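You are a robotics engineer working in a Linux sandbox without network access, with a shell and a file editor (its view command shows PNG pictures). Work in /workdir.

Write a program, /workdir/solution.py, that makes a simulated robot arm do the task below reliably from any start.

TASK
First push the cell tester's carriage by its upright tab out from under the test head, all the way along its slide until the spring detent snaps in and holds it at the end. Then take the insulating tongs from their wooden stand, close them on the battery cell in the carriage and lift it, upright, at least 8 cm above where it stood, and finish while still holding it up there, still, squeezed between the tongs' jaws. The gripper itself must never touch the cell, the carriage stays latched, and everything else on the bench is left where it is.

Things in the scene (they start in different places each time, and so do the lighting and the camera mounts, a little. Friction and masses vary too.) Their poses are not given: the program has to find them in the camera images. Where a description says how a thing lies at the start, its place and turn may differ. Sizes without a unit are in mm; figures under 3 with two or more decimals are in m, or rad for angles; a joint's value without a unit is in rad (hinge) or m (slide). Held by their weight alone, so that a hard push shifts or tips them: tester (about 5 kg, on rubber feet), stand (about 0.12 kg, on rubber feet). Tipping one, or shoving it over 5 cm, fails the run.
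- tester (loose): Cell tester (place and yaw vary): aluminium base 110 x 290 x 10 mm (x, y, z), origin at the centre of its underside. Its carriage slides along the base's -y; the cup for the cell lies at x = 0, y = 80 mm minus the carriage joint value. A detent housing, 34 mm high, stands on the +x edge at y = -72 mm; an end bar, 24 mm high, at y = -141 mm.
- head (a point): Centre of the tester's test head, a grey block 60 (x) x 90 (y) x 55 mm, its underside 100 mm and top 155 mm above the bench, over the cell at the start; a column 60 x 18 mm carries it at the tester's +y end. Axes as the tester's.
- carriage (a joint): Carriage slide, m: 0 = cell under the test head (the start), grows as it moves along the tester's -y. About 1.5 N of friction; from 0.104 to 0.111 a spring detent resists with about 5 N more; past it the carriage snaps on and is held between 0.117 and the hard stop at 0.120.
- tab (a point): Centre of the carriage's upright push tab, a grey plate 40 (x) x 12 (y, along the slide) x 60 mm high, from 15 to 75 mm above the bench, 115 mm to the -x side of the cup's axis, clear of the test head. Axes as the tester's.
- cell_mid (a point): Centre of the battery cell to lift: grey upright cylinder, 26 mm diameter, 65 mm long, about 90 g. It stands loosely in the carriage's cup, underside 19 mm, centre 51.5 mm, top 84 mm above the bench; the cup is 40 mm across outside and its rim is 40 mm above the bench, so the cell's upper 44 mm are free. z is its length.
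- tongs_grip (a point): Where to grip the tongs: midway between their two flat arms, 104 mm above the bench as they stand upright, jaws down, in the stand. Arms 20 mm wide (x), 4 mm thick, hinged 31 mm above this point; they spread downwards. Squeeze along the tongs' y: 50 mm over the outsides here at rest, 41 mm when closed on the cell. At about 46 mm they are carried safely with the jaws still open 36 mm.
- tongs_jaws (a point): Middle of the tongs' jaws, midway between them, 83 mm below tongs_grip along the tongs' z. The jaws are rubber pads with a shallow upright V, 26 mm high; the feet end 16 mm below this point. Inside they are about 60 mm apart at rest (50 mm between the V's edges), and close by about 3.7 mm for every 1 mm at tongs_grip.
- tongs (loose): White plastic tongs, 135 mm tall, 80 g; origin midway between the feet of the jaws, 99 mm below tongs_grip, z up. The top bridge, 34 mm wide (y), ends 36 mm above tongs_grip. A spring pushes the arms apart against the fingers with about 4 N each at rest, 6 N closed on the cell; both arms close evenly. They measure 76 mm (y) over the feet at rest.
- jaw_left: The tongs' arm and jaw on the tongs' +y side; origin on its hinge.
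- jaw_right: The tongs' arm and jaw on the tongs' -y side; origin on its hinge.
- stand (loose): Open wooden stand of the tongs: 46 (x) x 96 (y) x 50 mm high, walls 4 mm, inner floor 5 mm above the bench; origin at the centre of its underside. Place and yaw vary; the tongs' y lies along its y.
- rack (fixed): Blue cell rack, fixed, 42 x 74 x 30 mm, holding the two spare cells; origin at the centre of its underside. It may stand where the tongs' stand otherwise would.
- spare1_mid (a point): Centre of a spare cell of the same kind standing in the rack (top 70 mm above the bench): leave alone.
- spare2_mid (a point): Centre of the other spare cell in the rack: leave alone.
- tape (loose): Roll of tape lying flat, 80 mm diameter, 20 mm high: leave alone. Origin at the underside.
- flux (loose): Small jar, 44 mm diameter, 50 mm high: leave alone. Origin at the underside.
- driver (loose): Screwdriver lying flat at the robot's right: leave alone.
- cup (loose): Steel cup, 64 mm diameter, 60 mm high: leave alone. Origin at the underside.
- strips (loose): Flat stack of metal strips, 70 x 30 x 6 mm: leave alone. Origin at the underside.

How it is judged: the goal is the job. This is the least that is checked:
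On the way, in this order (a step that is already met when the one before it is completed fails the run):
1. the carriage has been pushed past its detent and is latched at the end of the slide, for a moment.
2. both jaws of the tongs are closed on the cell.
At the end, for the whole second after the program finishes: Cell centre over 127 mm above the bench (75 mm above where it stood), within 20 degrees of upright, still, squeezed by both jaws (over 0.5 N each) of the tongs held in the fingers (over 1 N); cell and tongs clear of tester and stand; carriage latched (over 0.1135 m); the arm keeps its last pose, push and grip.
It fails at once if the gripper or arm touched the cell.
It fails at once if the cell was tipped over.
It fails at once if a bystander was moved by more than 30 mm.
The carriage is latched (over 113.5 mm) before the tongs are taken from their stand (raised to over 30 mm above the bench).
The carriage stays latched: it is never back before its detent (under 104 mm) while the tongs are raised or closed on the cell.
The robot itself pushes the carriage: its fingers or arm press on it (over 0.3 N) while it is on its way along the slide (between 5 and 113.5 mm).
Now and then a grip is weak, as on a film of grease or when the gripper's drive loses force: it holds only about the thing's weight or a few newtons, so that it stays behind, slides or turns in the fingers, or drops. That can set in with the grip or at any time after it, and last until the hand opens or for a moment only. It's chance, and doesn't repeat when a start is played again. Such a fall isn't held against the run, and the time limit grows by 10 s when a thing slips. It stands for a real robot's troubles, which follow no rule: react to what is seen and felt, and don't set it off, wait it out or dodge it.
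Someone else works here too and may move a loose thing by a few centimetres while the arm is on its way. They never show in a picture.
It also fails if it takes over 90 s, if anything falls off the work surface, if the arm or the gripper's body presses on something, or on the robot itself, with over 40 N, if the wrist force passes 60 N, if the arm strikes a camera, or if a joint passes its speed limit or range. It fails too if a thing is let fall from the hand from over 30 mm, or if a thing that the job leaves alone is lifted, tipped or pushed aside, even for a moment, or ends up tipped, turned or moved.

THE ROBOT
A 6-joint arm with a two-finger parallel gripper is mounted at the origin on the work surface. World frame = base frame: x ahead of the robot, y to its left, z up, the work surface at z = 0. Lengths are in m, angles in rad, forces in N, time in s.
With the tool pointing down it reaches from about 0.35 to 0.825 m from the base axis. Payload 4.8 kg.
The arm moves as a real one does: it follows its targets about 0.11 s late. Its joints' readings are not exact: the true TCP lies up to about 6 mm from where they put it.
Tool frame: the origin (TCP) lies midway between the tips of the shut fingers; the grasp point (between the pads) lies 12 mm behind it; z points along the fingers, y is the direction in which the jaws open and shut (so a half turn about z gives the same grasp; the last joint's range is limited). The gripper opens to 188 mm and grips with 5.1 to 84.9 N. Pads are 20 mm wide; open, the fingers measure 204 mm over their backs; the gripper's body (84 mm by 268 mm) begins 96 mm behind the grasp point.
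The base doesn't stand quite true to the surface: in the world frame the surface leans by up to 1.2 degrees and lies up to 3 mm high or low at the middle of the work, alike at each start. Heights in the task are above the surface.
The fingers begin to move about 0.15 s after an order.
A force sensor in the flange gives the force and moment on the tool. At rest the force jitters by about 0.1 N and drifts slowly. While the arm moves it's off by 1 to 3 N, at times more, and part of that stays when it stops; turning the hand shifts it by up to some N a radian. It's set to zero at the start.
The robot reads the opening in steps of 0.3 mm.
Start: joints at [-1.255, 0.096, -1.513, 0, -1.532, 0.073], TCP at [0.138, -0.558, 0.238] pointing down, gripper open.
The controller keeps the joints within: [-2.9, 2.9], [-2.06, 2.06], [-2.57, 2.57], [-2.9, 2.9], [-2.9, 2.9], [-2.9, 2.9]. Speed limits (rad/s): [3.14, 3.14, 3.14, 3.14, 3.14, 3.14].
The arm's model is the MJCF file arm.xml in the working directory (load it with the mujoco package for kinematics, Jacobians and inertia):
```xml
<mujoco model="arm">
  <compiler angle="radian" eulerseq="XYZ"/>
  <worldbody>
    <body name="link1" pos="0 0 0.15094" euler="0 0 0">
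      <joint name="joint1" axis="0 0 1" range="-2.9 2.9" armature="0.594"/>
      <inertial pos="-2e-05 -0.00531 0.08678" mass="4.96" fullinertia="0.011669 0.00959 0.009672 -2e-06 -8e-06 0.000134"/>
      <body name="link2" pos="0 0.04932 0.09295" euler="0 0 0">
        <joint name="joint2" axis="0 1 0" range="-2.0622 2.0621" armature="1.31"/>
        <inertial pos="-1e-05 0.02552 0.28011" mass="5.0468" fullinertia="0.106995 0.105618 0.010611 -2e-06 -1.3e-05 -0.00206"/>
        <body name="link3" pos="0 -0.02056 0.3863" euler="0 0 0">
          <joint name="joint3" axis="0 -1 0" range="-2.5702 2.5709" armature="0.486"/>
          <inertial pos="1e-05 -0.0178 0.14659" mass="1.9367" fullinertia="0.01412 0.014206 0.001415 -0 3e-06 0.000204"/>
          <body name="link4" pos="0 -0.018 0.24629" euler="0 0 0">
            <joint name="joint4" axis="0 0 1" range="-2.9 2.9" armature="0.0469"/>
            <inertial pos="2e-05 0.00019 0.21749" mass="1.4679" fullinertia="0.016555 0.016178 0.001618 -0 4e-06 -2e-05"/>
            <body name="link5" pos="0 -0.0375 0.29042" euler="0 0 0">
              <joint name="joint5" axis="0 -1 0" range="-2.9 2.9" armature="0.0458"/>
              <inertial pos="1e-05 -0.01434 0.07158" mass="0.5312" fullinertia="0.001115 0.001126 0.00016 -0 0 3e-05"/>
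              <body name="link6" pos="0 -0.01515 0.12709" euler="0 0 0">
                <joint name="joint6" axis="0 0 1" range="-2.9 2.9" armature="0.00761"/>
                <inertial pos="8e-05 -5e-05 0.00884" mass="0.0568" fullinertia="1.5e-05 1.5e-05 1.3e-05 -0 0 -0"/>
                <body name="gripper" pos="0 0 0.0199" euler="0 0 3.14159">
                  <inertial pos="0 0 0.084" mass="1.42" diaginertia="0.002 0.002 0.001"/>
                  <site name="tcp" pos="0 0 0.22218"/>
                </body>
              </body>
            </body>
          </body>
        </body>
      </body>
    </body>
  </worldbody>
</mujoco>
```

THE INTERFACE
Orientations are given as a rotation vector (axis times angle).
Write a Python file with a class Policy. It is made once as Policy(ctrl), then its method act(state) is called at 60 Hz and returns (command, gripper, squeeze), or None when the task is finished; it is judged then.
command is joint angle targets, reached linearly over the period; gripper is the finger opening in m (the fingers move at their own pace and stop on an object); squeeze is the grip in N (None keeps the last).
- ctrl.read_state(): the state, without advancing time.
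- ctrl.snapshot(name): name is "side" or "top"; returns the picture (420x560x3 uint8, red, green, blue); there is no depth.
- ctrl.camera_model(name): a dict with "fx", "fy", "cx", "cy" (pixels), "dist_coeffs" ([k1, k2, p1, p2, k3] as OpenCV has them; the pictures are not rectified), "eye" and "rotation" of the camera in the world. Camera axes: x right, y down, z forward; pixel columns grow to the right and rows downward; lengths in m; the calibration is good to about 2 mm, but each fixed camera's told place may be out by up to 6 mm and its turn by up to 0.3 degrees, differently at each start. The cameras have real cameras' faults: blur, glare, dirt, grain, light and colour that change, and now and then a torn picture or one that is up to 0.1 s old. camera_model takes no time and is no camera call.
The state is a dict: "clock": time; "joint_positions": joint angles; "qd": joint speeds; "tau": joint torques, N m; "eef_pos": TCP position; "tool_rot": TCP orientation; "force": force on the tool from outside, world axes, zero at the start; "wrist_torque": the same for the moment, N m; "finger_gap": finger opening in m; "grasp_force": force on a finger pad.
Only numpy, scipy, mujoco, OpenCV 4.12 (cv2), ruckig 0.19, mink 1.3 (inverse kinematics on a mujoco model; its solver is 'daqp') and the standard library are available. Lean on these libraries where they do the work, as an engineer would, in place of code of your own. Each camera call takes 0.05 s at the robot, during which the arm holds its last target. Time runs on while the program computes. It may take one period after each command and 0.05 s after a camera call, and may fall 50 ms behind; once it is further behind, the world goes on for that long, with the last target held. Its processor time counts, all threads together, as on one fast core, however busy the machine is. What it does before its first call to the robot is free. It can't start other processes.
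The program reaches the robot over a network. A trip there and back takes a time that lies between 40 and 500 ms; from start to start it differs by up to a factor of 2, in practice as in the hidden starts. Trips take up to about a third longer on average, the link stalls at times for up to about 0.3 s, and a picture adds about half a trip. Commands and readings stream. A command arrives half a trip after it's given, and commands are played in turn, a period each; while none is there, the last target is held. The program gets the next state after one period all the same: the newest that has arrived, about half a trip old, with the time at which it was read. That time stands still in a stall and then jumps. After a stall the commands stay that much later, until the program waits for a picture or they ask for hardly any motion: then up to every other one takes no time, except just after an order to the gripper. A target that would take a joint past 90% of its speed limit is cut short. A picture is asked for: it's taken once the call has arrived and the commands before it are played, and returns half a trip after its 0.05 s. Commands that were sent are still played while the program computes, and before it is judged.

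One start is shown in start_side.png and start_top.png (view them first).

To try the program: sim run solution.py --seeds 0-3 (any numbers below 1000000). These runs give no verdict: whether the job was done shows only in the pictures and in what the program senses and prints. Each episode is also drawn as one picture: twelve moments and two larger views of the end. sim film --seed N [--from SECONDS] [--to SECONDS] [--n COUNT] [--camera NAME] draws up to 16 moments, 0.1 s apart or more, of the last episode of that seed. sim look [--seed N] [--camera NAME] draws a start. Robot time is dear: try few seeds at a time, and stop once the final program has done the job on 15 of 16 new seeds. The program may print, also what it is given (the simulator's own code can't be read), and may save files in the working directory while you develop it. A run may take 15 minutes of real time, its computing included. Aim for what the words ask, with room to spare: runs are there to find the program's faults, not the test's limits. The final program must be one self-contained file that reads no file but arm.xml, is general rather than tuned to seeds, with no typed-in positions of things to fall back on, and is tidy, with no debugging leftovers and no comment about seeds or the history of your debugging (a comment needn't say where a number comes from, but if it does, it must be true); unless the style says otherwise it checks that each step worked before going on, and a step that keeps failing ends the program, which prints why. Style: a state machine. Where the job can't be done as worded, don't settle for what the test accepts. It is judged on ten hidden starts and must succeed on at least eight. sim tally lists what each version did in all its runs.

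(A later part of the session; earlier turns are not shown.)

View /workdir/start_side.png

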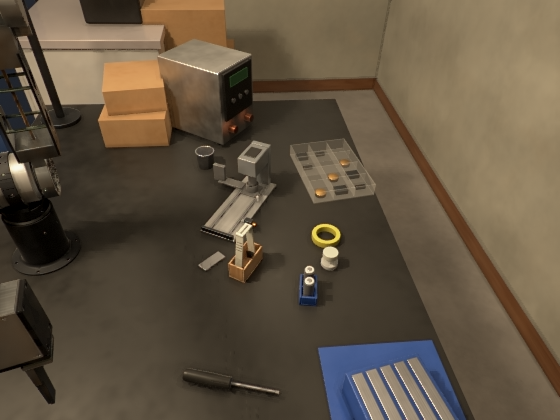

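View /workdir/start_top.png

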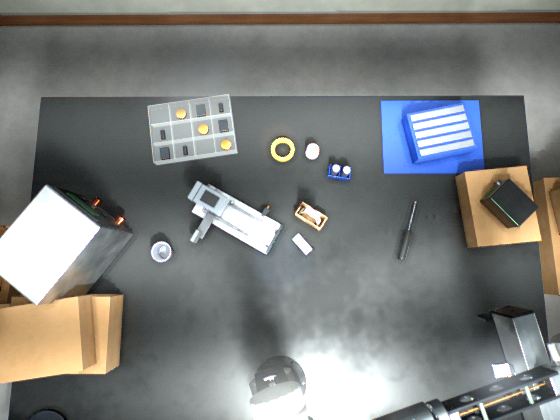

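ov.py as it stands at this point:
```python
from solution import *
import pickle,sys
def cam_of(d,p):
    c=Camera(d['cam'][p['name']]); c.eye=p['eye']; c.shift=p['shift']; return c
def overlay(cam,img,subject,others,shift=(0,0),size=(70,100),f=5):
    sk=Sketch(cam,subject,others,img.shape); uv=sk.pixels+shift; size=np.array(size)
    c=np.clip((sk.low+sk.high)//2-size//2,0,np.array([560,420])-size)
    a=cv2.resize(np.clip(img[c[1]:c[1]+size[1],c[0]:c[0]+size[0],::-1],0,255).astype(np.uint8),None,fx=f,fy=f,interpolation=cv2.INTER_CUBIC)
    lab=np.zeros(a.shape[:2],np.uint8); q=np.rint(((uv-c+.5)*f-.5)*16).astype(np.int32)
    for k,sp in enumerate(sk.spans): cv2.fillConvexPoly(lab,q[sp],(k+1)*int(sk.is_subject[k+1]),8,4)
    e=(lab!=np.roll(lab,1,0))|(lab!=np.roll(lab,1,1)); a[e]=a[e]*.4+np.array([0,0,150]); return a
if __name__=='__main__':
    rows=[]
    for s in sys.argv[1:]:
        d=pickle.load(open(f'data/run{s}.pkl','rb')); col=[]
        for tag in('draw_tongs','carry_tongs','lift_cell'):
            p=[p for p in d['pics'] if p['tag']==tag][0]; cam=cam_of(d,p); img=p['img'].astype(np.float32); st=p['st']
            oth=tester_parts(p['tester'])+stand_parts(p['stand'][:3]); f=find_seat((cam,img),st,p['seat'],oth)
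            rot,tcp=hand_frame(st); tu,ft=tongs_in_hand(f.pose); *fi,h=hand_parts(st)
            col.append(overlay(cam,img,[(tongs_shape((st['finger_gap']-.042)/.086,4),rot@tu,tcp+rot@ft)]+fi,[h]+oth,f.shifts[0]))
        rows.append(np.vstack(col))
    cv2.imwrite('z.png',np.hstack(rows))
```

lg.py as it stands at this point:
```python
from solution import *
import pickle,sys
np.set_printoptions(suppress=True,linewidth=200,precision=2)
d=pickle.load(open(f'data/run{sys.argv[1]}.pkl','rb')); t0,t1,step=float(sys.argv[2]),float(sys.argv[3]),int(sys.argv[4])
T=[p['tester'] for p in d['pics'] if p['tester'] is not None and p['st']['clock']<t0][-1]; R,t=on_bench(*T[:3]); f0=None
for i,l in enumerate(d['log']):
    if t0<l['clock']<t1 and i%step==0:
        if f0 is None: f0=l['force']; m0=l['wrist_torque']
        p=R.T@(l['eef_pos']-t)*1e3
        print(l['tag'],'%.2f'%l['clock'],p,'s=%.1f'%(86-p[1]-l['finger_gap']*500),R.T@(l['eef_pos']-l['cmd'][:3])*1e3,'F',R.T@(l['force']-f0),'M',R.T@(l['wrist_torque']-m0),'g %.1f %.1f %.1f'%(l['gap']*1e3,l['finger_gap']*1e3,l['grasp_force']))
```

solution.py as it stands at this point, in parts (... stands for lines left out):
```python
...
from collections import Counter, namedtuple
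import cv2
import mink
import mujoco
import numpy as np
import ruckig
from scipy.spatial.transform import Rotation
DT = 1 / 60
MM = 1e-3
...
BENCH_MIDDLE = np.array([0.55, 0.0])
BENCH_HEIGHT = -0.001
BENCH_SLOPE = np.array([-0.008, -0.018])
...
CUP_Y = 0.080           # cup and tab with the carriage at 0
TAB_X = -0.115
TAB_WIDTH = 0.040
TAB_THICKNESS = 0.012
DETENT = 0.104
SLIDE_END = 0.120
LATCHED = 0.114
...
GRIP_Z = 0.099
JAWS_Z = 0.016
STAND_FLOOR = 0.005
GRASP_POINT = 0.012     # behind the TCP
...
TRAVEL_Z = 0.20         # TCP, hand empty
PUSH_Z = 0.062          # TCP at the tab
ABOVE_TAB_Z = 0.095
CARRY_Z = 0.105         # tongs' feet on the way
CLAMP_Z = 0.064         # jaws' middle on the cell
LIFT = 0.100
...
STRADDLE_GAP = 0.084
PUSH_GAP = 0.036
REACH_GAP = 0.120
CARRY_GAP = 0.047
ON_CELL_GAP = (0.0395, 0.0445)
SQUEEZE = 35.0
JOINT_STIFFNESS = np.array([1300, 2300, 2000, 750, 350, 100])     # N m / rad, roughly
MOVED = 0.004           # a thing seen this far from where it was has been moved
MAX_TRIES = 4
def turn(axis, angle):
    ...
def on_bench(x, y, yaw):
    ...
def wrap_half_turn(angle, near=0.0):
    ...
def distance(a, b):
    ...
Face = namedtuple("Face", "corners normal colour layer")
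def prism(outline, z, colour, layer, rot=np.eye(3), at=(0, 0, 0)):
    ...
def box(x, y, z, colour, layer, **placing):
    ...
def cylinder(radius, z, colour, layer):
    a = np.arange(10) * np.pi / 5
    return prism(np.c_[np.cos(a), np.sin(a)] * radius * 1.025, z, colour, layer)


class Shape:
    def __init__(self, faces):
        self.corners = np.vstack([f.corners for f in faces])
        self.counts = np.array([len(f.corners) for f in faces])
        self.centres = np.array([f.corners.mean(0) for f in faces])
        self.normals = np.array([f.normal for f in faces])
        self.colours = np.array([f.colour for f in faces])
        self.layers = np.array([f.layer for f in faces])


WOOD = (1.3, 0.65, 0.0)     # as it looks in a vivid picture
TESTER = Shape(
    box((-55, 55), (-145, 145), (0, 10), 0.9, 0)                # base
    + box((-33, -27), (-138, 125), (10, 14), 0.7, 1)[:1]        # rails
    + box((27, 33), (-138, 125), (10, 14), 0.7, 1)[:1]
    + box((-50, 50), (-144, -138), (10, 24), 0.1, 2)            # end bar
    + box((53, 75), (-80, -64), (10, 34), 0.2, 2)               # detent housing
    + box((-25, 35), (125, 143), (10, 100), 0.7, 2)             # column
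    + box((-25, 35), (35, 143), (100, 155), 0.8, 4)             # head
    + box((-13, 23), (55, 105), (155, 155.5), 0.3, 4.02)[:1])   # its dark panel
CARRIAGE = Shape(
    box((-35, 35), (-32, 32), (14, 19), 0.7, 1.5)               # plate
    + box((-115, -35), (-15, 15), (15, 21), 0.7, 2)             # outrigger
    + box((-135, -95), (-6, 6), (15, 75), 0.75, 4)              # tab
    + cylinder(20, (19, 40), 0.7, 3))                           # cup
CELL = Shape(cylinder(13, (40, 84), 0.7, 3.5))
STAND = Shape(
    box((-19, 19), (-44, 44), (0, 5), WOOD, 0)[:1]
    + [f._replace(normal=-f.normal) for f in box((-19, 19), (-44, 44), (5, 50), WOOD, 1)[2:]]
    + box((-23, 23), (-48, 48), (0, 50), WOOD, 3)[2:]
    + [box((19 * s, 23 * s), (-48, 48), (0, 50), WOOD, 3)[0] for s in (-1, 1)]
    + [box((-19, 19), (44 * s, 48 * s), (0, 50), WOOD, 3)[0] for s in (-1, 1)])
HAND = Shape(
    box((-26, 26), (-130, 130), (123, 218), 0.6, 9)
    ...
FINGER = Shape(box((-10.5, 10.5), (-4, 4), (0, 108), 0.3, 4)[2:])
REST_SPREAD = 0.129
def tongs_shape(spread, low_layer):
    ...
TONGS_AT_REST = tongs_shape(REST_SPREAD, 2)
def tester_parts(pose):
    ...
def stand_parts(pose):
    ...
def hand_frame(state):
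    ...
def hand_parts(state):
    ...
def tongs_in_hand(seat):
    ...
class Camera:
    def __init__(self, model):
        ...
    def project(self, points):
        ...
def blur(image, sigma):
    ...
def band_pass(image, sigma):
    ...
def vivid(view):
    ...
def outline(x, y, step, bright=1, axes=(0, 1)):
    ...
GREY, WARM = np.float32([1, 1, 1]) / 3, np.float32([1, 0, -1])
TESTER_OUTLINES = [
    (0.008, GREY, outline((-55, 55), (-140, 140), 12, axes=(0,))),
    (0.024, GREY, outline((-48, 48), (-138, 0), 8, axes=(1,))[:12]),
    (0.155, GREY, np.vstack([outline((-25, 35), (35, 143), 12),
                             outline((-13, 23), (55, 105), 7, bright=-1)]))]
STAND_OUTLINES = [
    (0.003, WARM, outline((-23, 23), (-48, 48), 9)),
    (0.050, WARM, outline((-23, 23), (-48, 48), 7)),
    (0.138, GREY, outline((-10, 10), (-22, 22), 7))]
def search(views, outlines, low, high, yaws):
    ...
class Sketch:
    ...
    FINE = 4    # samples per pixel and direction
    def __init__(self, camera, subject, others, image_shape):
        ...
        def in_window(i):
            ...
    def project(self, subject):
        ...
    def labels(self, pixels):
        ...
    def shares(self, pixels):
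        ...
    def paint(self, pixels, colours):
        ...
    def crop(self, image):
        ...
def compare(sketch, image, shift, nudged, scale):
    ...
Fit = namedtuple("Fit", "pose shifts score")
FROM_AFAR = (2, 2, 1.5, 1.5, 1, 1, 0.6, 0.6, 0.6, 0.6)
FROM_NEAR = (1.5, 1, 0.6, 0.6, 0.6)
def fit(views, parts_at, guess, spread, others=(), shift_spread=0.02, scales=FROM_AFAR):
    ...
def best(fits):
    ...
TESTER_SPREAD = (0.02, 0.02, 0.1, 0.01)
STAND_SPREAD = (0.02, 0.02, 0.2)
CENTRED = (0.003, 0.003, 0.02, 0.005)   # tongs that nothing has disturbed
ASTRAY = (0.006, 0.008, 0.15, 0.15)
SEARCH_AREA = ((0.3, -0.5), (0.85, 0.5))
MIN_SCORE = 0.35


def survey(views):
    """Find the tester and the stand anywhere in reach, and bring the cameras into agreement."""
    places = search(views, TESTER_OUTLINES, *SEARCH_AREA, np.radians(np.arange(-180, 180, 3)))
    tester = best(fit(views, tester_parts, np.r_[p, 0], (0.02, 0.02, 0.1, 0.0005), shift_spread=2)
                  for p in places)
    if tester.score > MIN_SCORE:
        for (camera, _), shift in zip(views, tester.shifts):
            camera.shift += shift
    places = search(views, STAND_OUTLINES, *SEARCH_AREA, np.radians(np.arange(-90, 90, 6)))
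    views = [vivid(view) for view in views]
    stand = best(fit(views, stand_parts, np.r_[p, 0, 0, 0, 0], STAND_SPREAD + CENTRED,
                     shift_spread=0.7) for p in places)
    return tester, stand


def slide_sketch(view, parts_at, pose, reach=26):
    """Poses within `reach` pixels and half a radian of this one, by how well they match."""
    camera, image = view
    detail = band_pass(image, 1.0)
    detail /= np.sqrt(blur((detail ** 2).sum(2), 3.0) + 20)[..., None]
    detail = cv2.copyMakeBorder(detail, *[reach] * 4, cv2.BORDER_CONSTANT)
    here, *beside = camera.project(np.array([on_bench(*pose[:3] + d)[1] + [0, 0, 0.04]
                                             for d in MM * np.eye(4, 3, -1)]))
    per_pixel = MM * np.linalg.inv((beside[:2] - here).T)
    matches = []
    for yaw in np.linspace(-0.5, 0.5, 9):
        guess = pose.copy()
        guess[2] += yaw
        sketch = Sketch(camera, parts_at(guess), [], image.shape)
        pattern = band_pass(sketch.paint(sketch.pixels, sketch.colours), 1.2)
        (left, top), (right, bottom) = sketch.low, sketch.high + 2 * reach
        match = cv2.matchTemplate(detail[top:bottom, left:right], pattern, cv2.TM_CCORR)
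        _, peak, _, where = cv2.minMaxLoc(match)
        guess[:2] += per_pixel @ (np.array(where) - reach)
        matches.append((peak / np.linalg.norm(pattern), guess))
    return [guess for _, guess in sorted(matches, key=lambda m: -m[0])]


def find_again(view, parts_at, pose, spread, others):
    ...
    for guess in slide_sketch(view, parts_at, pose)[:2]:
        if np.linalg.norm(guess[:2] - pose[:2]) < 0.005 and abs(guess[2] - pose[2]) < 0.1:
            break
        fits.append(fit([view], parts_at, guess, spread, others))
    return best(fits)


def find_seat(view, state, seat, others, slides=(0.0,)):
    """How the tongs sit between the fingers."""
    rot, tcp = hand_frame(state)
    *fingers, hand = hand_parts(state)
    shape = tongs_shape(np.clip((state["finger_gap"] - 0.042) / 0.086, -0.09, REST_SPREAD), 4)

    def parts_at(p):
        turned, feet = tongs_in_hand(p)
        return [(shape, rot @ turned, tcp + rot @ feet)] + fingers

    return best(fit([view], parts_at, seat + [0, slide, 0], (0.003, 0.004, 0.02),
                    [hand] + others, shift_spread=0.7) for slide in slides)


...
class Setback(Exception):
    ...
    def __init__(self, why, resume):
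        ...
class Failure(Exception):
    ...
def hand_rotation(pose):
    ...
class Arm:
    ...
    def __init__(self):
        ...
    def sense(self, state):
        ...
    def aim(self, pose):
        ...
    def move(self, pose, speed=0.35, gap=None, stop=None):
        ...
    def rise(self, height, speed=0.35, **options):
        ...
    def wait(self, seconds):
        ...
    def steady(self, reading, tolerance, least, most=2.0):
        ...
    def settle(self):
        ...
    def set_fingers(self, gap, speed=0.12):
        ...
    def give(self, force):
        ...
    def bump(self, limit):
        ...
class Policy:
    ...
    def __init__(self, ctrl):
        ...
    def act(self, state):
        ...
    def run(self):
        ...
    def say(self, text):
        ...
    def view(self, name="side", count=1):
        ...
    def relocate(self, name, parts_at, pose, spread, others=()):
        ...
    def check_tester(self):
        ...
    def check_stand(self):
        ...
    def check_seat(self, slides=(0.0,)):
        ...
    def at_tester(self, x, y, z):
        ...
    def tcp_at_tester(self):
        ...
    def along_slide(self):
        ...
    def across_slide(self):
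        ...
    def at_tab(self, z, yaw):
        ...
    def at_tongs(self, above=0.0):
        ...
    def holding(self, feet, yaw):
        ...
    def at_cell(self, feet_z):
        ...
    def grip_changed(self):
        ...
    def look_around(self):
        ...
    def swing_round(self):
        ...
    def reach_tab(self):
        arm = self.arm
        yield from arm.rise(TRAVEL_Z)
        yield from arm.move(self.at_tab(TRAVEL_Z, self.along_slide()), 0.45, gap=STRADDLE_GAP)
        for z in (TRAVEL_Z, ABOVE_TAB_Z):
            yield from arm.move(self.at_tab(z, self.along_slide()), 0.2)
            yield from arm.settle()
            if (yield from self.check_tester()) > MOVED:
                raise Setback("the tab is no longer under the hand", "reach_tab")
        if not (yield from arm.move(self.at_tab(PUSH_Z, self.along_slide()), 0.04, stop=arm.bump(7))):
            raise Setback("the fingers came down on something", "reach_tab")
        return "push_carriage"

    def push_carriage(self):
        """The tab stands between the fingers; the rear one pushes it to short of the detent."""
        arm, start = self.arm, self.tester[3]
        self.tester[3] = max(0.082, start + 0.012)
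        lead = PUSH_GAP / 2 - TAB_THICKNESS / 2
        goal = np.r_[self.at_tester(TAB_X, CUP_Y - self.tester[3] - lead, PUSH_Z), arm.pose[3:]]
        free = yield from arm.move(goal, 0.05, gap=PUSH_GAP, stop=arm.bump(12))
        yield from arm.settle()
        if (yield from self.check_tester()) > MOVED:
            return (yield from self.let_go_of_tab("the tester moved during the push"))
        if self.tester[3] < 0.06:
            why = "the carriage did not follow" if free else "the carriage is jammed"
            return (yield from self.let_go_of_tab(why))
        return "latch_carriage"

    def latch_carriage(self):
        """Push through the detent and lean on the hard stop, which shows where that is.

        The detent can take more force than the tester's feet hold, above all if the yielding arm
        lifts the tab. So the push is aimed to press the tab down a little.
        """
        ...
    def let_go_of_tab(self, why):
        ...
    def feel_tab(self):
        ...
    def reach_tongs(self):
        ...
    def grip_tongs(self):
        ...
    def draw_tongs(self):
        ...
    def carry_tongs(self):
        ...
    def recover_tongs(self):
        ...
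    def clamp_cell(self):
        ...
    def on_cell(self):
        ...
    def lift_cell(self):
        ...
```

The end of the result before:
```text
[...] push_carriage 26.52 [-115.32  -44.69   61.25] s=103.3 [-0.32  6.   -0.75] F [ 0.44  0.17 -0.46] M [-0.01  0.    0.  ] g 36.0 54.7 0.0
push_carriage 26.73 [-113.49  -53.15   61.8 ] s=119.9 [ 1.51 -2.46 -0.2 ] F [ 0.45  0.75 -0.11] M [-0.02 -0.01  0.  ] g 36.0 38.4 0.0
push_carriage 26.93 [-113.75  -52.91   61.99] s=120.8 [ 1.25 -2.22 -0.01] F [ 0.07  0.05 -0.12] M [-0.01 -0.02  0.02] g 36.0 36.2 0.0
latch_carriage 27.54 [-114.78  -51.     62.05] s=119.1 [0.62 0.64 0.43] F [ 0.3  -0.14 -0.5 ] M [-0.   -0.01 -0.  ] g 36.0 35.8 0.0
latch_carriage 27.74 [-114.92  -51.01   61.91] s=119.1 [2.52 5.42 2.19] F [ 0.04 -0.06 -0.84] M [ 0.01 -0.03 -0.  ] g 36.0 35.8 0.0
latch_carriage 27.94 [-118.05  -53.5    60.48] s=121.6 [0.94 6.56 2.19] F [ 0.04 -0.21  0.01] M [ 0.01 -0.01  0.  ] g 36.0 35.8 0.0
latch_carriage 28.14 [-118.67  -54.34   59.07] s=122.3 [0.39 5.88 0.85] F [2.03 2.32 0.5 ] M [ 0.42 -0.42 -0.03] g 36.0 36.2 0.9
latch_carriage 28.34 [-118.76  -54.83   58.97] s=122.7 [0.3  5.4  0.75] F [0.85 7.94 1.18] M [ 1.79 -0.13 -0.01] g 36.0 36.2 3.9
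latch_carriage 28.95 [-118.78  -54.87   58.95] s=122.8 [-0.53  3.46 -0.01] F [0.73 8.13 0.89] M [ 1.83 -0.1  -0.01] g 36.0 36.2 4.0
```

```bash
cd /workdir; cat > cal5.py <<'E'
from ov import *
from multiprocessing import Pool
cv2.setNumThreads(1); np.set_printoptions(suppress=True,precision=1,linewidth=200)
D0=dict(px0=-35,px1=35,py0=-32,py1=32,pz=19,ox1=-35,cy=0,cx=0,cz=84,uy=0,ty=0,oy=0)
def car(d):
    return Shape(box((d['px0'],d['px1']),(d['py0'],d['py1']),(14,d['pz']),.7,1.5)+box((-115,d['ox1']),(d['oy']-15,d['oy']+15),(15,21),.7,2)+box((-135,-95),(d['ty']-6,d['ty']+6),(15,75),.75,4)
      +prism(np.c_[np.cos(A),np.sin(A)]*20.5,(19,40),.7,3,at=(0,d['uy'],0))+prism(np.c_[np.cos(A),np.sin(A)]*13.3,(40,d['cz']),.9,3.5,at=(d['cx'],d['cy'],0)))
A=np.arange(10)*np.pi/5
def job(s):
    d=pickle.load(open(f'data/run{s}.pkl','rb')); p=[p for p in d['pics'] if p['tag']=='feel_tab'][-1]; cam=cam_of(d,p); img=p['img'].astype(np.float32)
    f=fit([(cam,img)],tester_parts,np.r_[p['tester'][:3],.12],(.02,.02,.1,1e-5),hand_parts(p['st'])); P=tester_parts(f.pose)
    g=fit([(cam,img)],lambda q:[(car(dict(zip(D0,q*1e3))),)+P[1][1:]],np.array(list(D0.values()))*1e-3,[.004]*len(D0),[P[0]]+hand_parts(p['st']),scales=(1.5,1.5,1,1)+(.6,)*6)
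    return g.pose*1e3,g.score,overlay(cam,img,[(car(dict(zip(D0,g.pose*1e3))),)+P[1][1:]],[P[0]],size=(80,60),f=6)
with Pool(4) as P: R=P.map(job,[0,1,2,3,4,5,6,7,8,9,10,11,13])
print(list(D0))
for r in R: print(r[0],r[1])
print(np.median([r[0] for r in R],0))
cv2.imwrite('z.png',np.vstack([np.hstack([r[2] for r in R[i:i+4]]) for i in(0,4,8)]))
E
OMP_NUM_THREADS=1 OPENBLAS_NUM_THREADS=1 python cal5.py
```

View /workdir/z.png

```text
['px0', 'px1', 'py0', 'py1', 'pz', 'ox1', 'cy', 'cx', 'cz', 'uy', 'ty', 'oy']
[-31.4  40.3 -31.2  25.2  17.9 -31.1   0.   -0.3  83.3  -3.3   0.5   0.5] 0.7739935517311096
[-31.2  32.7 -35.2  33.4  19.4 -33.4  -0.    0.6  84.3  -1.3   0.5  -1.3] 0.7213988900184631
[-31.3  35.9 -30.2  25.6  19.6 -33.3   0.6  -0.5  83.5  -3.5   0.8  -0.2] 0.7629861831665039
[-36.5  38.9 -32.8  25.2  17.7 -30.8  -1.1   0.3  85.4  -3.1   0.4  -0.3] 0.7714061141014099
[-37.5  32.  -36.7  27.5  17.5 -30.7  -1.7  -0.6  83.8  -5.1  -0.7   0.8] 0.6851468086242676
[-32.8  34.9 -30.1  27.5  16.5 -32.9  -3.   -2.2  85.1  -2.7   0.3  -2.2] 0.7228600382804871
[-32.   33.1 -34.4  31.8  20.6 -34.9  -2.2   0.8  85.2  -5.8   0.6  -2.8] 0.5541199445724487
[-35.1  35.1 -34.1  31.5  17.1 -36.4   0.    1.5  83.5  -1.5   1.    2. ] 0.6889891028404236
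[-33.2  34.8 -31.9  29.4  15.2 -32.8  -3.7   0.5  85.   -4.6   0.1   2.3] 0.768338680267334
[-28.7  31.  -31.4  28.8  17.2 -33.3  -2.3   1.4  85.7  -3.9   0.4  -0.4] 0.749673068523407
[-36.3  31.5 -34.3  27.7  20.2 -29.   -0.2  -1.   83.8  -1.6   0.7   1.4] 0.751188337802887
[-30.6  40.1 -31.5  31.3  16.9 -31.6  -1.9  -0.6  83.6  -3.8   0.1   1. ] 0.6735416650772095
[-34.2  35.7 -31.2  24.9  20.5 -33.9  -1.8   0.2  87.5  -3.1   0.8  -1.1] 0.6648821830749512
[-32.8  34.9 -31.9  27.7  17.7 -32.9  -1.7   0.2  84.3  -3.3   0.5  -0.2]
```

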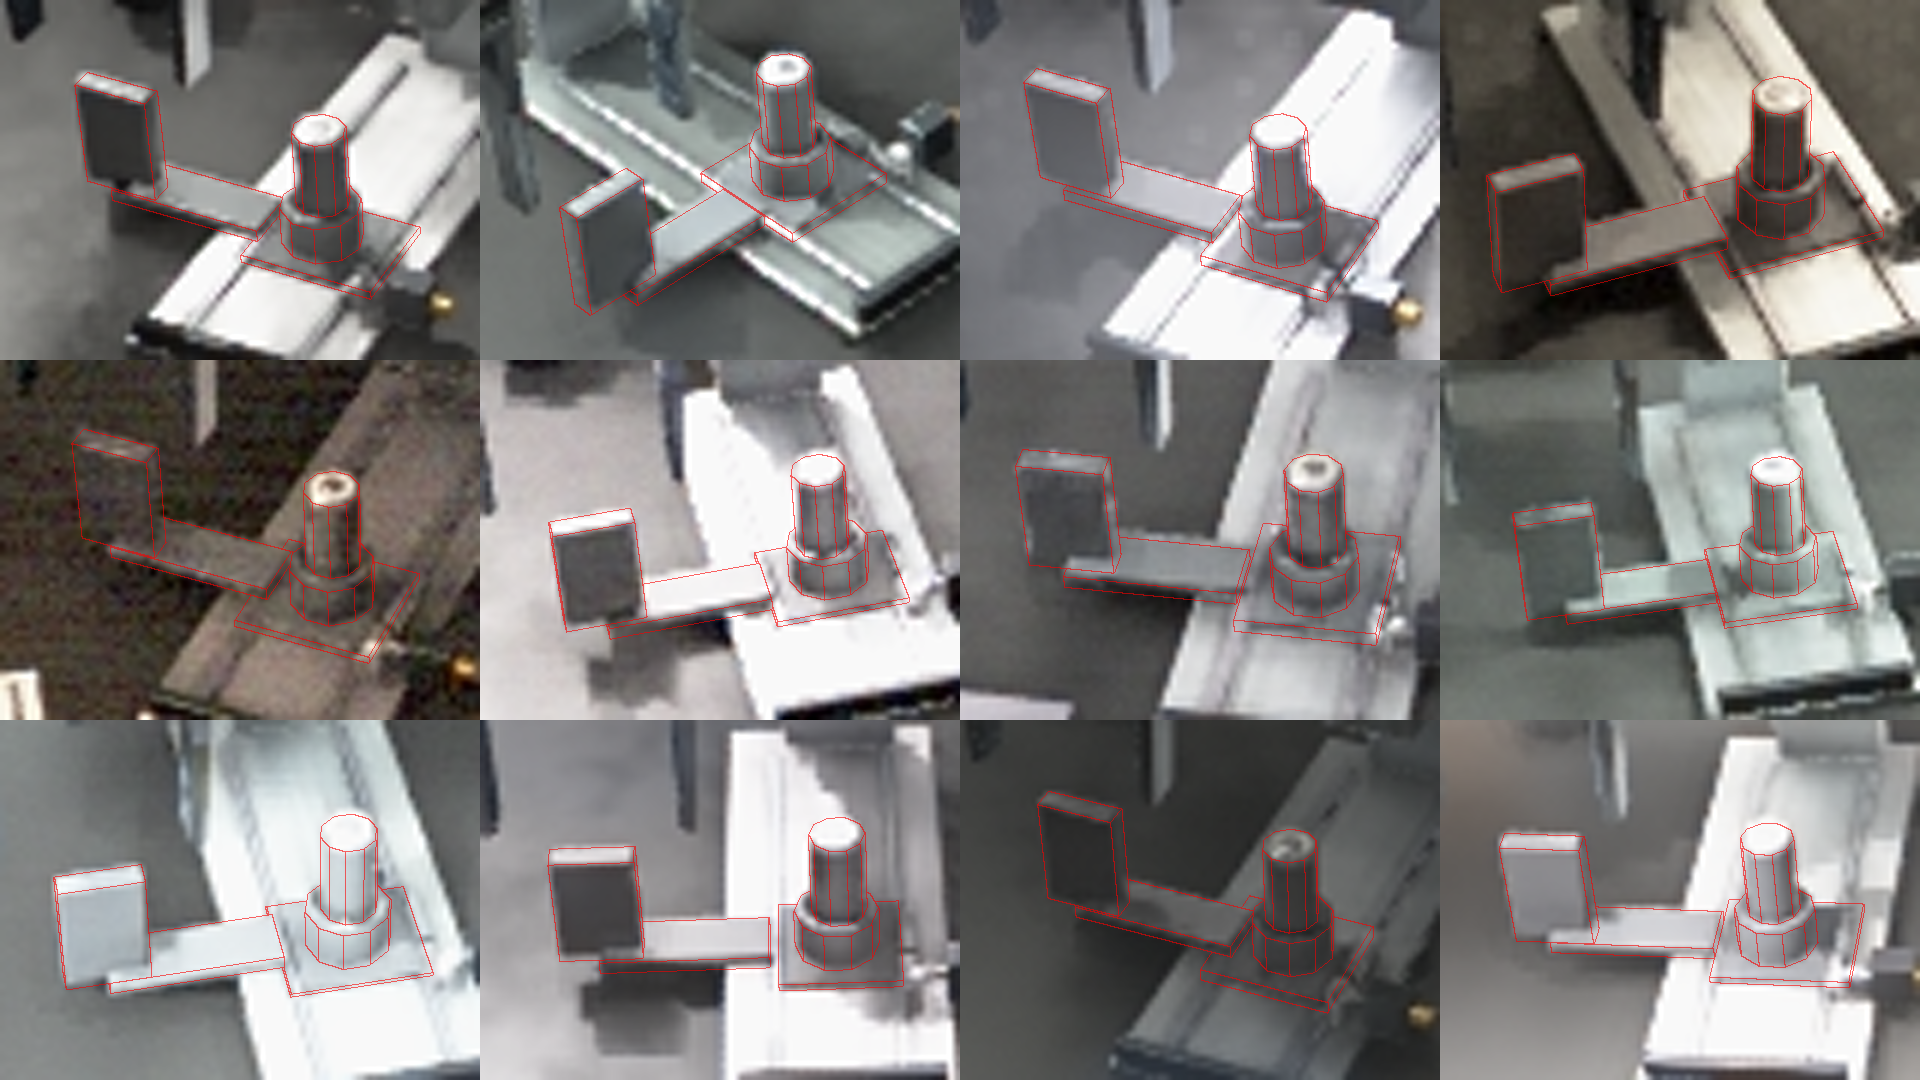

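```bash
cd /workdir; python - <<'E'
t=open('solution.py').read()
def rep(a,b,c=1):
    global t
    assert a in t,a
    t=t.replace(a,b)
rep("box((-35, 35), (-32, 32), (14, 19), 0.7, 1.5)               # plate","box((-33, 33), (-30, 30), (13, 17), 0.6, 1.5)               # plate")
rep("box((-115, -35), (-15, 15)","box((-115, -32), (-15, 15)")
rep("cylinder(20, (19, 40), 0.7, 3))","cylinder(20, (16, 40), 0.7, 3))")
rep("CELL = Shape(cylinder(13, (40, 84), 0.7, 3.5))","CELL = Shape(cylinder(13, (40, 84), 1.1, 3.5)[:1] + cylinder(13, (40, 84), 0.7, 3.5)[2:])")
rep('''def find_seat''','''def find_carriage(view, pose, others):
    """The carriage's place on its slide, within 25 mm of where the tester's pose has it."""
    def parts_at(p):
        return tester_parts(np.r_[pose[:3], p])[1:]

    others = tester_parts(pose)[:1] + others
    coarse = [fit([view], parts_at, [pose[3] + d], [0.005], others, scales=(1.0, 0.8))
              for d in np.linspace(-0.021, 0.021, 7)]
    return fit([view], parts_at, best(coarse).pose, [0.005], others, scales=(0.6,) * 4)


def find_seat''')
rep('''        for (camera, _), shift in zip(views, tester.shifts):
            camera.shift += shift
''','''        tester = share_error(views, tester)
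''')
rep('''def survey(views)''','''def pixels_per_metre(camera, place):
    """How a point over the bench moves in the picture as it moves along x and y."""
    points = [on_bench(*(place[:2] + d), 0)[1] + [0, 0, 0.04] for d in MM * np.eye(3, 2, -1)]
    here, *beside = camera.project(np.array(points))
    return (beside - here).T / MM


def share_error(views, found):
    """Place a thing where the cameras' errors are least, and shift their pictures to agree."""
    slopes = [pixels_per_metre(camera, found.pose) for camera, _ in views]
    step = np.linalg.lstsq(np.vstack(slopes), found.shifts.ravel(), rcond=None)[0]
    for (camera, _), slope, shift in zip(views, slopes, found.shifts):
        camera.shift += shift - slope @ step
    return fit(views, tester_parts, found.pose + np.r_[step, 0, 0], TESTER_SPREAD,
               scales=FROM_NEAR)


def survey(views)''')
a=t.index("    here, *beside = camera.project(np.array([on_bench(*pose[:3] + d)"); b=t.index("    matches = []")
t=t[:a]+"    per_pixel = np.linalg.inv(pixels_per_metre(camera, pose))\n"+t[b:]
open('solution.py','w').write(t)
E
cat > t_car.py <<'E'
from ov import *
from multiprocessing import Pool
import time
cv2.setNumThreads(1); np.set_printoptions(suppress=True,precision=1,linewidth=200)
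def job(s):
    d=pickle.load(open(f'data/run{s}.pkl','rb')); o=f'{s:2d}'
    V=[(Camera(d['cam'][p['name']]),p['img'].astype(np.float32)) for p in d['pics'][:2]]; T,S=survey(V); last=d['pics'][-1]['tester']
    o+=f' err {(last-T.pose)[:3]*1e3} sh {V[0][0].shift} {V[1][0].shift}'
    for tag in('push_carriage','latch_carriage','feel_tab'):
        p=[p for p in d['pics'] if p['tag']==tag][0]; cam=cam_of(d,p); img=p['img'].astype(np.float32); t=time.time()
        r=[find_carriage((cam,img),p['tester']+[0,0,0,e],hand_parts(p['st'])) for e in(-.005,0.001,.008)]
        o+=f' | {np.array([x.pose[0] for x in r])*1e3} {r[0].score:.2f}'
    return o+f' {(time.time()-t)/3:.2f}'
with Pool(4) as P: print('\n'.join(P.map(job,range(14))))
E
OMP_NUM_THREADS=1 OPENBLAS_NUM_THREADS=1 python t_car.py
```

```text
multiprocessing.pool.RemoteTraceback: 
"""
Traceback (most recent call last):
  File "/workdir/t_car.py", line 10, in job
    p=[p for p in d['pics'] if p['tag']==tag][0]; cam=cam_of(d,p); img=p['img'].astype(np.float32); t=time.time()
      ~~~~~~~~~~~~~~~~~~~~~~~~~~~~~~~~~~~~~~~^^^
IndexError: list index out of range
"""

The above exception was the direct cause of the following exception:

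Traceback (most recent call last):
  File "/workdir/t_car.py", line 14, in <module>
    with Pool(4) as P: print('\n'.join(P.map(job,range(14))))
                                       ~~~~~^^^^^^^^^^^^^^^
IndexError: list index out of range
```

```bash
cd /workdir; sed -i 's/range(14)/[0,2]+list(range(4,14))/' t_car.py; OMP_NUM_THREADS=1 OPENBLAS_NUM_THREADS=1 python t_car.py
```

```text
 0 err [-2.3 -5.6 -0.2] sh [-1. -0.] [ 0.1 -1. ] | [77.6 77.6 77.6] 0.77 | [121.  120.9 120.9] 0.72 | [120.5 120.5 120.5] 0.76 0.12
 2 err [-6.8 -5.8 -0.5] sh [-0.5 -0.6] [ 0.5 -0.4] | [81.1 80.8 80.8] 0.71 | [120.4 120.4 120.4] 0.68 | [120. 120. 120.] 0.74 0.13
 4 err [ 2.9 -2.5  0. ] sh [ 0.1 -0.5] [0.3 0.2] | [79.9 80.9 80.9] 0.54 | [122.1 121.9 121.9] 0.55 | [121.4 121.3 121.3] 0.65 0.12
 5 err [ 0.6 -5.3  0.4] sh [-0.5 -1. ] [ 0.6 -0.4] | [80.9 80.8 80.8] 0.62 | [121.6 121.6 121.6] 0.66 | [121.1 121.2 121.2] 0.72 0.12
 6 err [-2.1 -2.5  0.8] sh [ 0.8 -1.3] [1. 1.] | [83.4 83.  83. ] 0.54 | [119.9 119.8 119.8] 0.55 | [120.  119.9 119.9] 0.51 0.12
 7 err [ 2.5 -2.5  0.1] sh [-0.8 -0.9] [ 0.6 -0.7] | [80.7 79.6 79.6] 0.61 | [114.7 113.9 113.9] 0.59 | [119.5 119.  119. ] 0.65 0.11
 8 err [-1.   1.9 -0. ] sh [-0.4  0.3] [-0.2 -0.5] | [74.4 74.3 74.3] 0.71 | [121.3 121.2 121.2] 0.66 | [121.2 121.1 121.1] 0.73 0.12
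 9 err [-1.1 -7.8  0.1] sh [-2.1 -0.1] [ 0.1 -2.3] | [79.4 79.5 79.5] 0.67 | [119.9 119.8 119.8] 0.67 | [119.8 119.8 119.8] 0.74 0.10
10 err [ 0.  -7.   0.7] sh [-0.4 -1.9] [ 1.3 -0.3] | [86.7 86.7 86.7] 0.61 | [119.3 119.2 119.2] 0.63 | [119.3 119.3 119.3] 0.70 0.12
11 err [ 3.4 -6.2  0.9] sh [ 1. -1.] [0.6 1.1] | [84.3 84.2 84.2] 0.68 | [122.1 122.1 122.1] 0.56 | [121. 121. 121.] 0.69 0.11
12 err [4.7 8.9 0.9] sh [-1.6 -0.6] [ 0.6 -1.6] | [64.9 64.9 65.1] 0.71 | [107.  106.9 106.9] 0.74 | [107.8 107.3 107.3] 0.76 0.11
13 err [-1.3 -6.8  2. ] sh [-1.3 -0.2] [ 0.2 -1.4] | [81.2 81.  81. ] 0.56 | [120.3 120.2 120.2] 0.57 | [119.8 119.7 119.7] 0.60 0.10
```

```bash
cd /workdir; cat > scan.py <<'E'
from solution import *
import pickle,sys
for s in sys.argv[1:]:
    L=pickle.load(open(f'data/run{s}.pkl','rb'))['log']; o=f'{s:>3}'
    for tag in('draw_tongs','carry_tongs','lower_tongs','clamp_cell','lift_cell'):
        l=[x for x in L if x['tag']==tag]
        if not l: continue
        if tag=='clamp_cell': 
            c=[x for x in l if x['gap']<.0469]; l=[x for x in l if x['gap']>.0469]
            if c: d=np.array([x['eef_pos'] for x in c]); o+=' clampshift %.1f'%(np.abs(d-d[0]).max()*1e3)
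            if not l: continue
        f=np.array([x['grasp_force'] for x in l]); g=np.array([x['finger_gap'] for x in l])*1e3; F=np.array([x['force'] for x in l])
        o+=f' | {tag[:5]} {f.min():.2f}-{f.max():.2f} g {g.min():.1f}-{g.max():.1f} dF {np.linalg.norm(F-F[0],axis=1).max():.1f}'
    print(o)
E
python scan.py 0 1 2 3 4 5 6 7 8 9 10 11 13; python lg.py 8 27.5 32.5 8 | cut -c1-200
```

```text
  0 | draw_ 4.08-4.22 g 47.0-47.0 dF 3.4 | carry 4.08-4.09 g 47.0-47.0 dF 5.3 clampshift 0.3 | clamp 4.09-4.09 g 47.0-47.0 dF 1.6 | lift_ 34.81-34.83 g 41.6-41.6 dF 4.8
  1 | draw_ 4.10-4.35 g 47.0-47.0 dF 3.3 | carry 4.14-4.15 g 47.0-47.0 dF 9.5 clampshift 0.3 | clamp 4.15-4.15 g 47.0-47.0 dF 1.5 | lift_ 34.76-34.78 g 41.3-41.3 dF 3.3
  2 | draw_ 4.17-4.57 g 47.0-47.0 dF 2.3 | carry 4.17-4.17 g 47.0-47.0 dF 9.2 clampshift 0.0 | clamp 4.17-4.17 g 47.0-47.0 dF 1.5 | lift_ 34.99-35.00 g 41.0-41.0 dF 4.1
  3 | draw_ 4.23-5.09 g 47.0-47.0 dF 3.1 | carry 4.24-4.24 g 47.0-47.0 dF 4.2 clampshift 0.1 | clamp 4.24-4.24 g 47.0-47.0 dF 1.9 | lift_ 34.94-34.95 g 41.3-41.3 dF 4.1
  4 | draw_ 4.08-4.61 g 47.0-47.0 dF 2.6 | carry 4.08-4.08 g 47.0-47.0 dF 11.3 clampshift 0.1 | clamp 4.08-4.08 g 47.0-47.0 dF 2.1 | lift_ 34.75-34.83 g 41.3-41.3 dF 4.7
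  5 | draw_ 4.15-4.42 g 47.0-47.0 dF 3.2 | carry 4.16-4.16 g 47.0-47.0 dF 6.0 clampshift 0.2 | clamp 4.16-4.16 g 47.0-47.0 dF 1.8 | lift_ 34.74-34.80 g 41.6-41.6 dF 4.7
  6 | draw_ 4.25-4.67 g 47.0-47.0 dF 3.6 | carry 4.25-4.25 g 47.0-47.0 dF 8.5 clampshift 0.4 | clamp 4.25-4.25 g 47.0-47.0 dF 1.5 | lift_ 34.95-34.97 g 41.3-41.3 dF 3.2
  7 | draw_ 4.12-4.61 g 47.0-47.0 dF 3.5 | carry 4.12-4.12 g 47.0-47.0 dF 6.8 clampshift 0.2 | clamp 4.12-4.12 g 47.0-47.0 dF 1.6 | lift_ 34.98-35.00 g 41.3-41.3 dF 4.1
  8 | draw_ 4.52-4.80 g 47.0-47.0 dF 2.1 | carry 4.64-4.66 g 47.0-47.0 dF 11.8 clampshift 0.4 | clamp 4.64-4.65 g 47.0-47.0 dF 1.5 | lift_ 34.67-34.73 g 41.6-41.6 dF 3.8
  9 | draw_ 3.83-4.48 g 47.0-47.0 dF 2.8 | carry 4.38-4.38 g 47.0-47.0 dF 9.8 clampshift 0.1 | clamp 4.38-4.38 g 47.0-47.0 dF 1.3 | lift_ 34.84-34.84 g 41.6-41.6 dF 3.8
 10 | draw_ 4.18-4.38 g 47.0-47.0 dF 3.6 | carry 4.21-4.22 g 47.0-47.0 dF 6.2 clampshift 0.1 | clamp 4.21-4.21 g 47.0-47.0 dF 1.4 | lift_ 34.98-34.98 g 41.6-41.6 dF 4.0
 11 | draw_ 4.19-4.19 g 47.0-47.0 dF 3.1 | carry 4.19-4.20 g 47.0-47.0 dF 8.5 clampshift 0.3 | clamp 4.19-4.19 g 47.0-47.0 dF 1.9 | lift_ 34.66-34.70 g 41.6-41.6 dF 4.8
 13 | draw_ 4.13-4.13 g 47.0-47.0 dF 2.0 | carry 4.13-4.13 g 47.0-47.0 dF 8.2 clampshift 0.4 | clamp 4.13-4.13 g 47.0-47.0 dF 1.9 | lift_ 34.92-34.95 g 41.3-41.3 dF 4.4
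reach_tongs 27.54 [ -93.93 -331.33  127.6 ] s=357.3 [-0.09  0.27 17.58] F [0. 0. 0.] M [0. 0. 0.] g 120.0 120.0 0.0
reach_tongs 27.68 [ -93.87 -331.46  118.3 ] s=357.5 [-0.02  0.3  17.62] F [-0.23  0.34  0.5 ] M [0.01 0.   0.  ] g 120.0 120.0 0.0
reach_tongs 27.81 [ -93.83 -331.57  108.99] s=357.6 [ 0.03  0.3  15.57] F [ 0.06  0.72 -0.73] M [ 0.  0. -0.] g 120.0 120.0 0.0
reach_tongs 27.94 [ -93.84 -331.66   99.74] s=357.7 [0.01 0.24 7.74] F [-0.72 -0.43 -0.36] M [ 0. -0. -0.] g 120.0 120.0 0.0
reach_tongs 28.07 [ -94.04 -331.65   93.22] s=357.6 [-0.18  0.25  1.22] F [-0.65 -0.16 -0.46] M [ 0.01  0.01 -0.  ] g 120.0 120.0 0.0
reach_tongs 28.21 [ -93.87 -331.99   92.13] s=358.0 [-0.02 -0.09  0.13] F [-0.36 -0.41 -0.2 ] M [-0. -0. -0.] g 120.0 120.0 0.0
grip_tongs 28.68 [ -93.8  -332.07   92.16] s=358.1 [ 0.05 -0.17  0.16] F [-0.51 -0.24 -0.11] M [0.01 0.01 0.  ] g 119.9 120.0 0.0
grip_tongs 28.82 [ -93.8  -332.06   92.15] s=358.1 [ 0.07 -0.16  0.15] F [-0.38  0.01 -0.49] M [0.01 0.01 0.01] g 112.9 120.0 0.0
grip_tongs 28.95 [ -93.79 -332.05   92.15] s=358.1 [ 0.11 -0.16  0.15] F [-0.47 -0.13 -0.21] M [0.02 0.01 0.  ] g 97.2 120.0 0.0
grip_tongs 29.08 [ -94.26 -331.81   91.63] s=358.6 [-0.32  0.08 -0.37] F [-0.4  -0.21 -0.08] M [0.01 0.02 0.  ] g 81.2 118.4 0.0
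grip_tongs 29.22 [ -94.24 -331.8    91.05] s=363.1 [-0.27  0.1  -0.95] F [-1.01 -0.03 -0.33] M [0.01 0.   0.01] g 66.9 109.4 0.0
grip_tongs 29.35 [ -94.33 -331.7    90.39] s=370.7 [-0.36  0.19 -1.6 ] F [ 0.09 -0.18 -0.74] M [ 0.  0. -0.] g 64.0 94.1 0.0
grip_tongs 29.48 [ -94.47 -331.64   89.82] s=378.6 [-0.49  0.25 -2.18] F [-0.28 -0.46 -0.55] M [0. 0. 0.] g 61.1 78.1 0.0
grip_tongs 29.62 [ -94.51 -331.62   90.04] s=384.5 [-0.54  0.28 -1.95] F [-0.65 -0.37 -0.23] M [0.01 0.01 0.  ] g 57.8 66.2 0.0
grip_tongs 29.75 [ -94.33 -331.73   90.99] s=385.9 [-0.35  0.16 -1.01] F [-0.23  0.18 -0.79] M [ 0.07 -0.03 -0.  ] g 54.5 63.7 0.1
grip_tongs 29.88 [ -94.42 -331.93   91.73] s=387.7 [-0.44 -0.03 -0.27] F [-0.24  0.26  1.06] M [ 0.23 -0.1   0.01] g 51.1 60.5 0.5
grip_tongs 30.02 [ -94.61 -331.61   92.18] s=389.0 [-0.64  0.29  0.18] F [-0.2  -0.27  1.29] M [ 0.17 -0.08  0.01] g 47.8 57.3 0.4
grip_tongs 30.15 [ -94.31 -331.35   92.16] s=390.5 [-0.33  0.55  0.17] F [0.49 0.52 0.73] M [ 0.18 -0.09  0.  ] g 47.0 53.8 0.5
grip_tongs 30.28 [ -94.7  -332.12   92.07] s=392.8 [-0.72 -0.22  0.07] F [-1.85 -1.99  0.27] M [-0.51  0.24  0.01] g 47.0 50.6 5.8
grip_tongs 30.42 [ -94.68 -332.37   91.95] s=394.5 [-0.71 -0.47 -0.05] F [-0.29 -0.1  -0.66] M [-0.06  0.02  0.  ] g 47.0 47.7 4.9
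grip_tongs 30.55 [ -94.58 -332.39   91.95] s=394.9 [-0.61 -0.5  -0.05] F [-0.31 -0.66 -0.87] M [-0.05  0.04 -0.  ] g 47.0 47.0 4.6
draw_tongs 30.68 [ -94.48 -332.35   91.93] s=394.8 [-0.5  -0.46 -0.35] F [-0.26 -0.12 -1.2 ] M [-0.01  0.02 -0.01] g 47.0 47.0 4.7
draw_tongs 30.82 [ -94.42 -332.36   91.94] s=394.8 [-0.39 -0.48 -7.3 ] F [-0.04 -0.02 -1.24] M [-0.    0.02 -0.  ] g 47.0 47.0 4.7
draw_tongs 30.95 [ -94.33 -332.23   91.95] s=394.7 [ -0.2   -0.4  -22.55] F [-0.03  0.14 -0.78] M [-0.02  0.02  0.  ] g 47.0 47.0 4.7
draw_tongs 31.08 [ -95.84 -331.36   95.4 ] s=393.8 [ -1.61   0.42 -35.1 ] F [-0.94 -0.36 -2.74] M [-0.01  0.01 -0.01] g 47.0 47.0 4.6
draw_tongs 31.22 [ -95.83 -331.8   111.22] s=394.3 [ -1.5   -0.06 -35.28] F [-0.54 -0.17 -1.29] M [-0.01 -0.01  0.  ] g 47.0 47.0 4.6
draw_tongs 31.35 [ -95.24 -332.54  128.53] s=395.0 [ -0.8   -0.85 -33.98] F [-0.36 -0.84 -1.84] M [0. 0. 0.] g 47.0 47.0 4.6
draw_tongs 31.48 [ -95.28 -332.94  144.94] s=395.4 [ -0.73  -1.29 -33.54] F [ 0.47 -0.94 -2.71] M [0.   0.01 0.  ] g 47.0 47.0 4.6
draw_tongs 31.62 [ -95.16 -332.76  161.08] s=395.2 [ -0.53  -1.14 -29.05] F [ 1.28  0.54 -1.46] M [0.01 0.01 0.  ] g 47.0 47.0 4.6
draw_tongs 31.75 [ -94.88 -332.28  177.07] s=394.8 [ -0.24  -0.68 -14.93] F [-0.02 -0.02 -0.52] M [ 0.    0.01 -0.  ] g 47.0 47.0 4.6
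draw_tongs 31.88 [ -94.43 -332.11  189.31] s=394.6 [ 0.21 -0.5  -2.69] F [-0.46 -0.68 -0.56] M [-0.01  0.    0.  ] g 47.0 47.0 4.6
draw_tongs 32.02 [ -94.65 -331.66  191.79] s=394.1 [-0.01 -0.05 -0.21] F [ 0.08 -0.41 -1.54] M [-0.01  0.   -0.  ] g 47.0 47.0 4.6
carry_tongs 32.15 [ -94.75 -331.39  191.76] s=393.9 [-0.12  0.22 -0.22] F [-0.24 -0.41 -1.59] M [-0.    0.01 -0.  ] g 47.0 47.0 4.6
```

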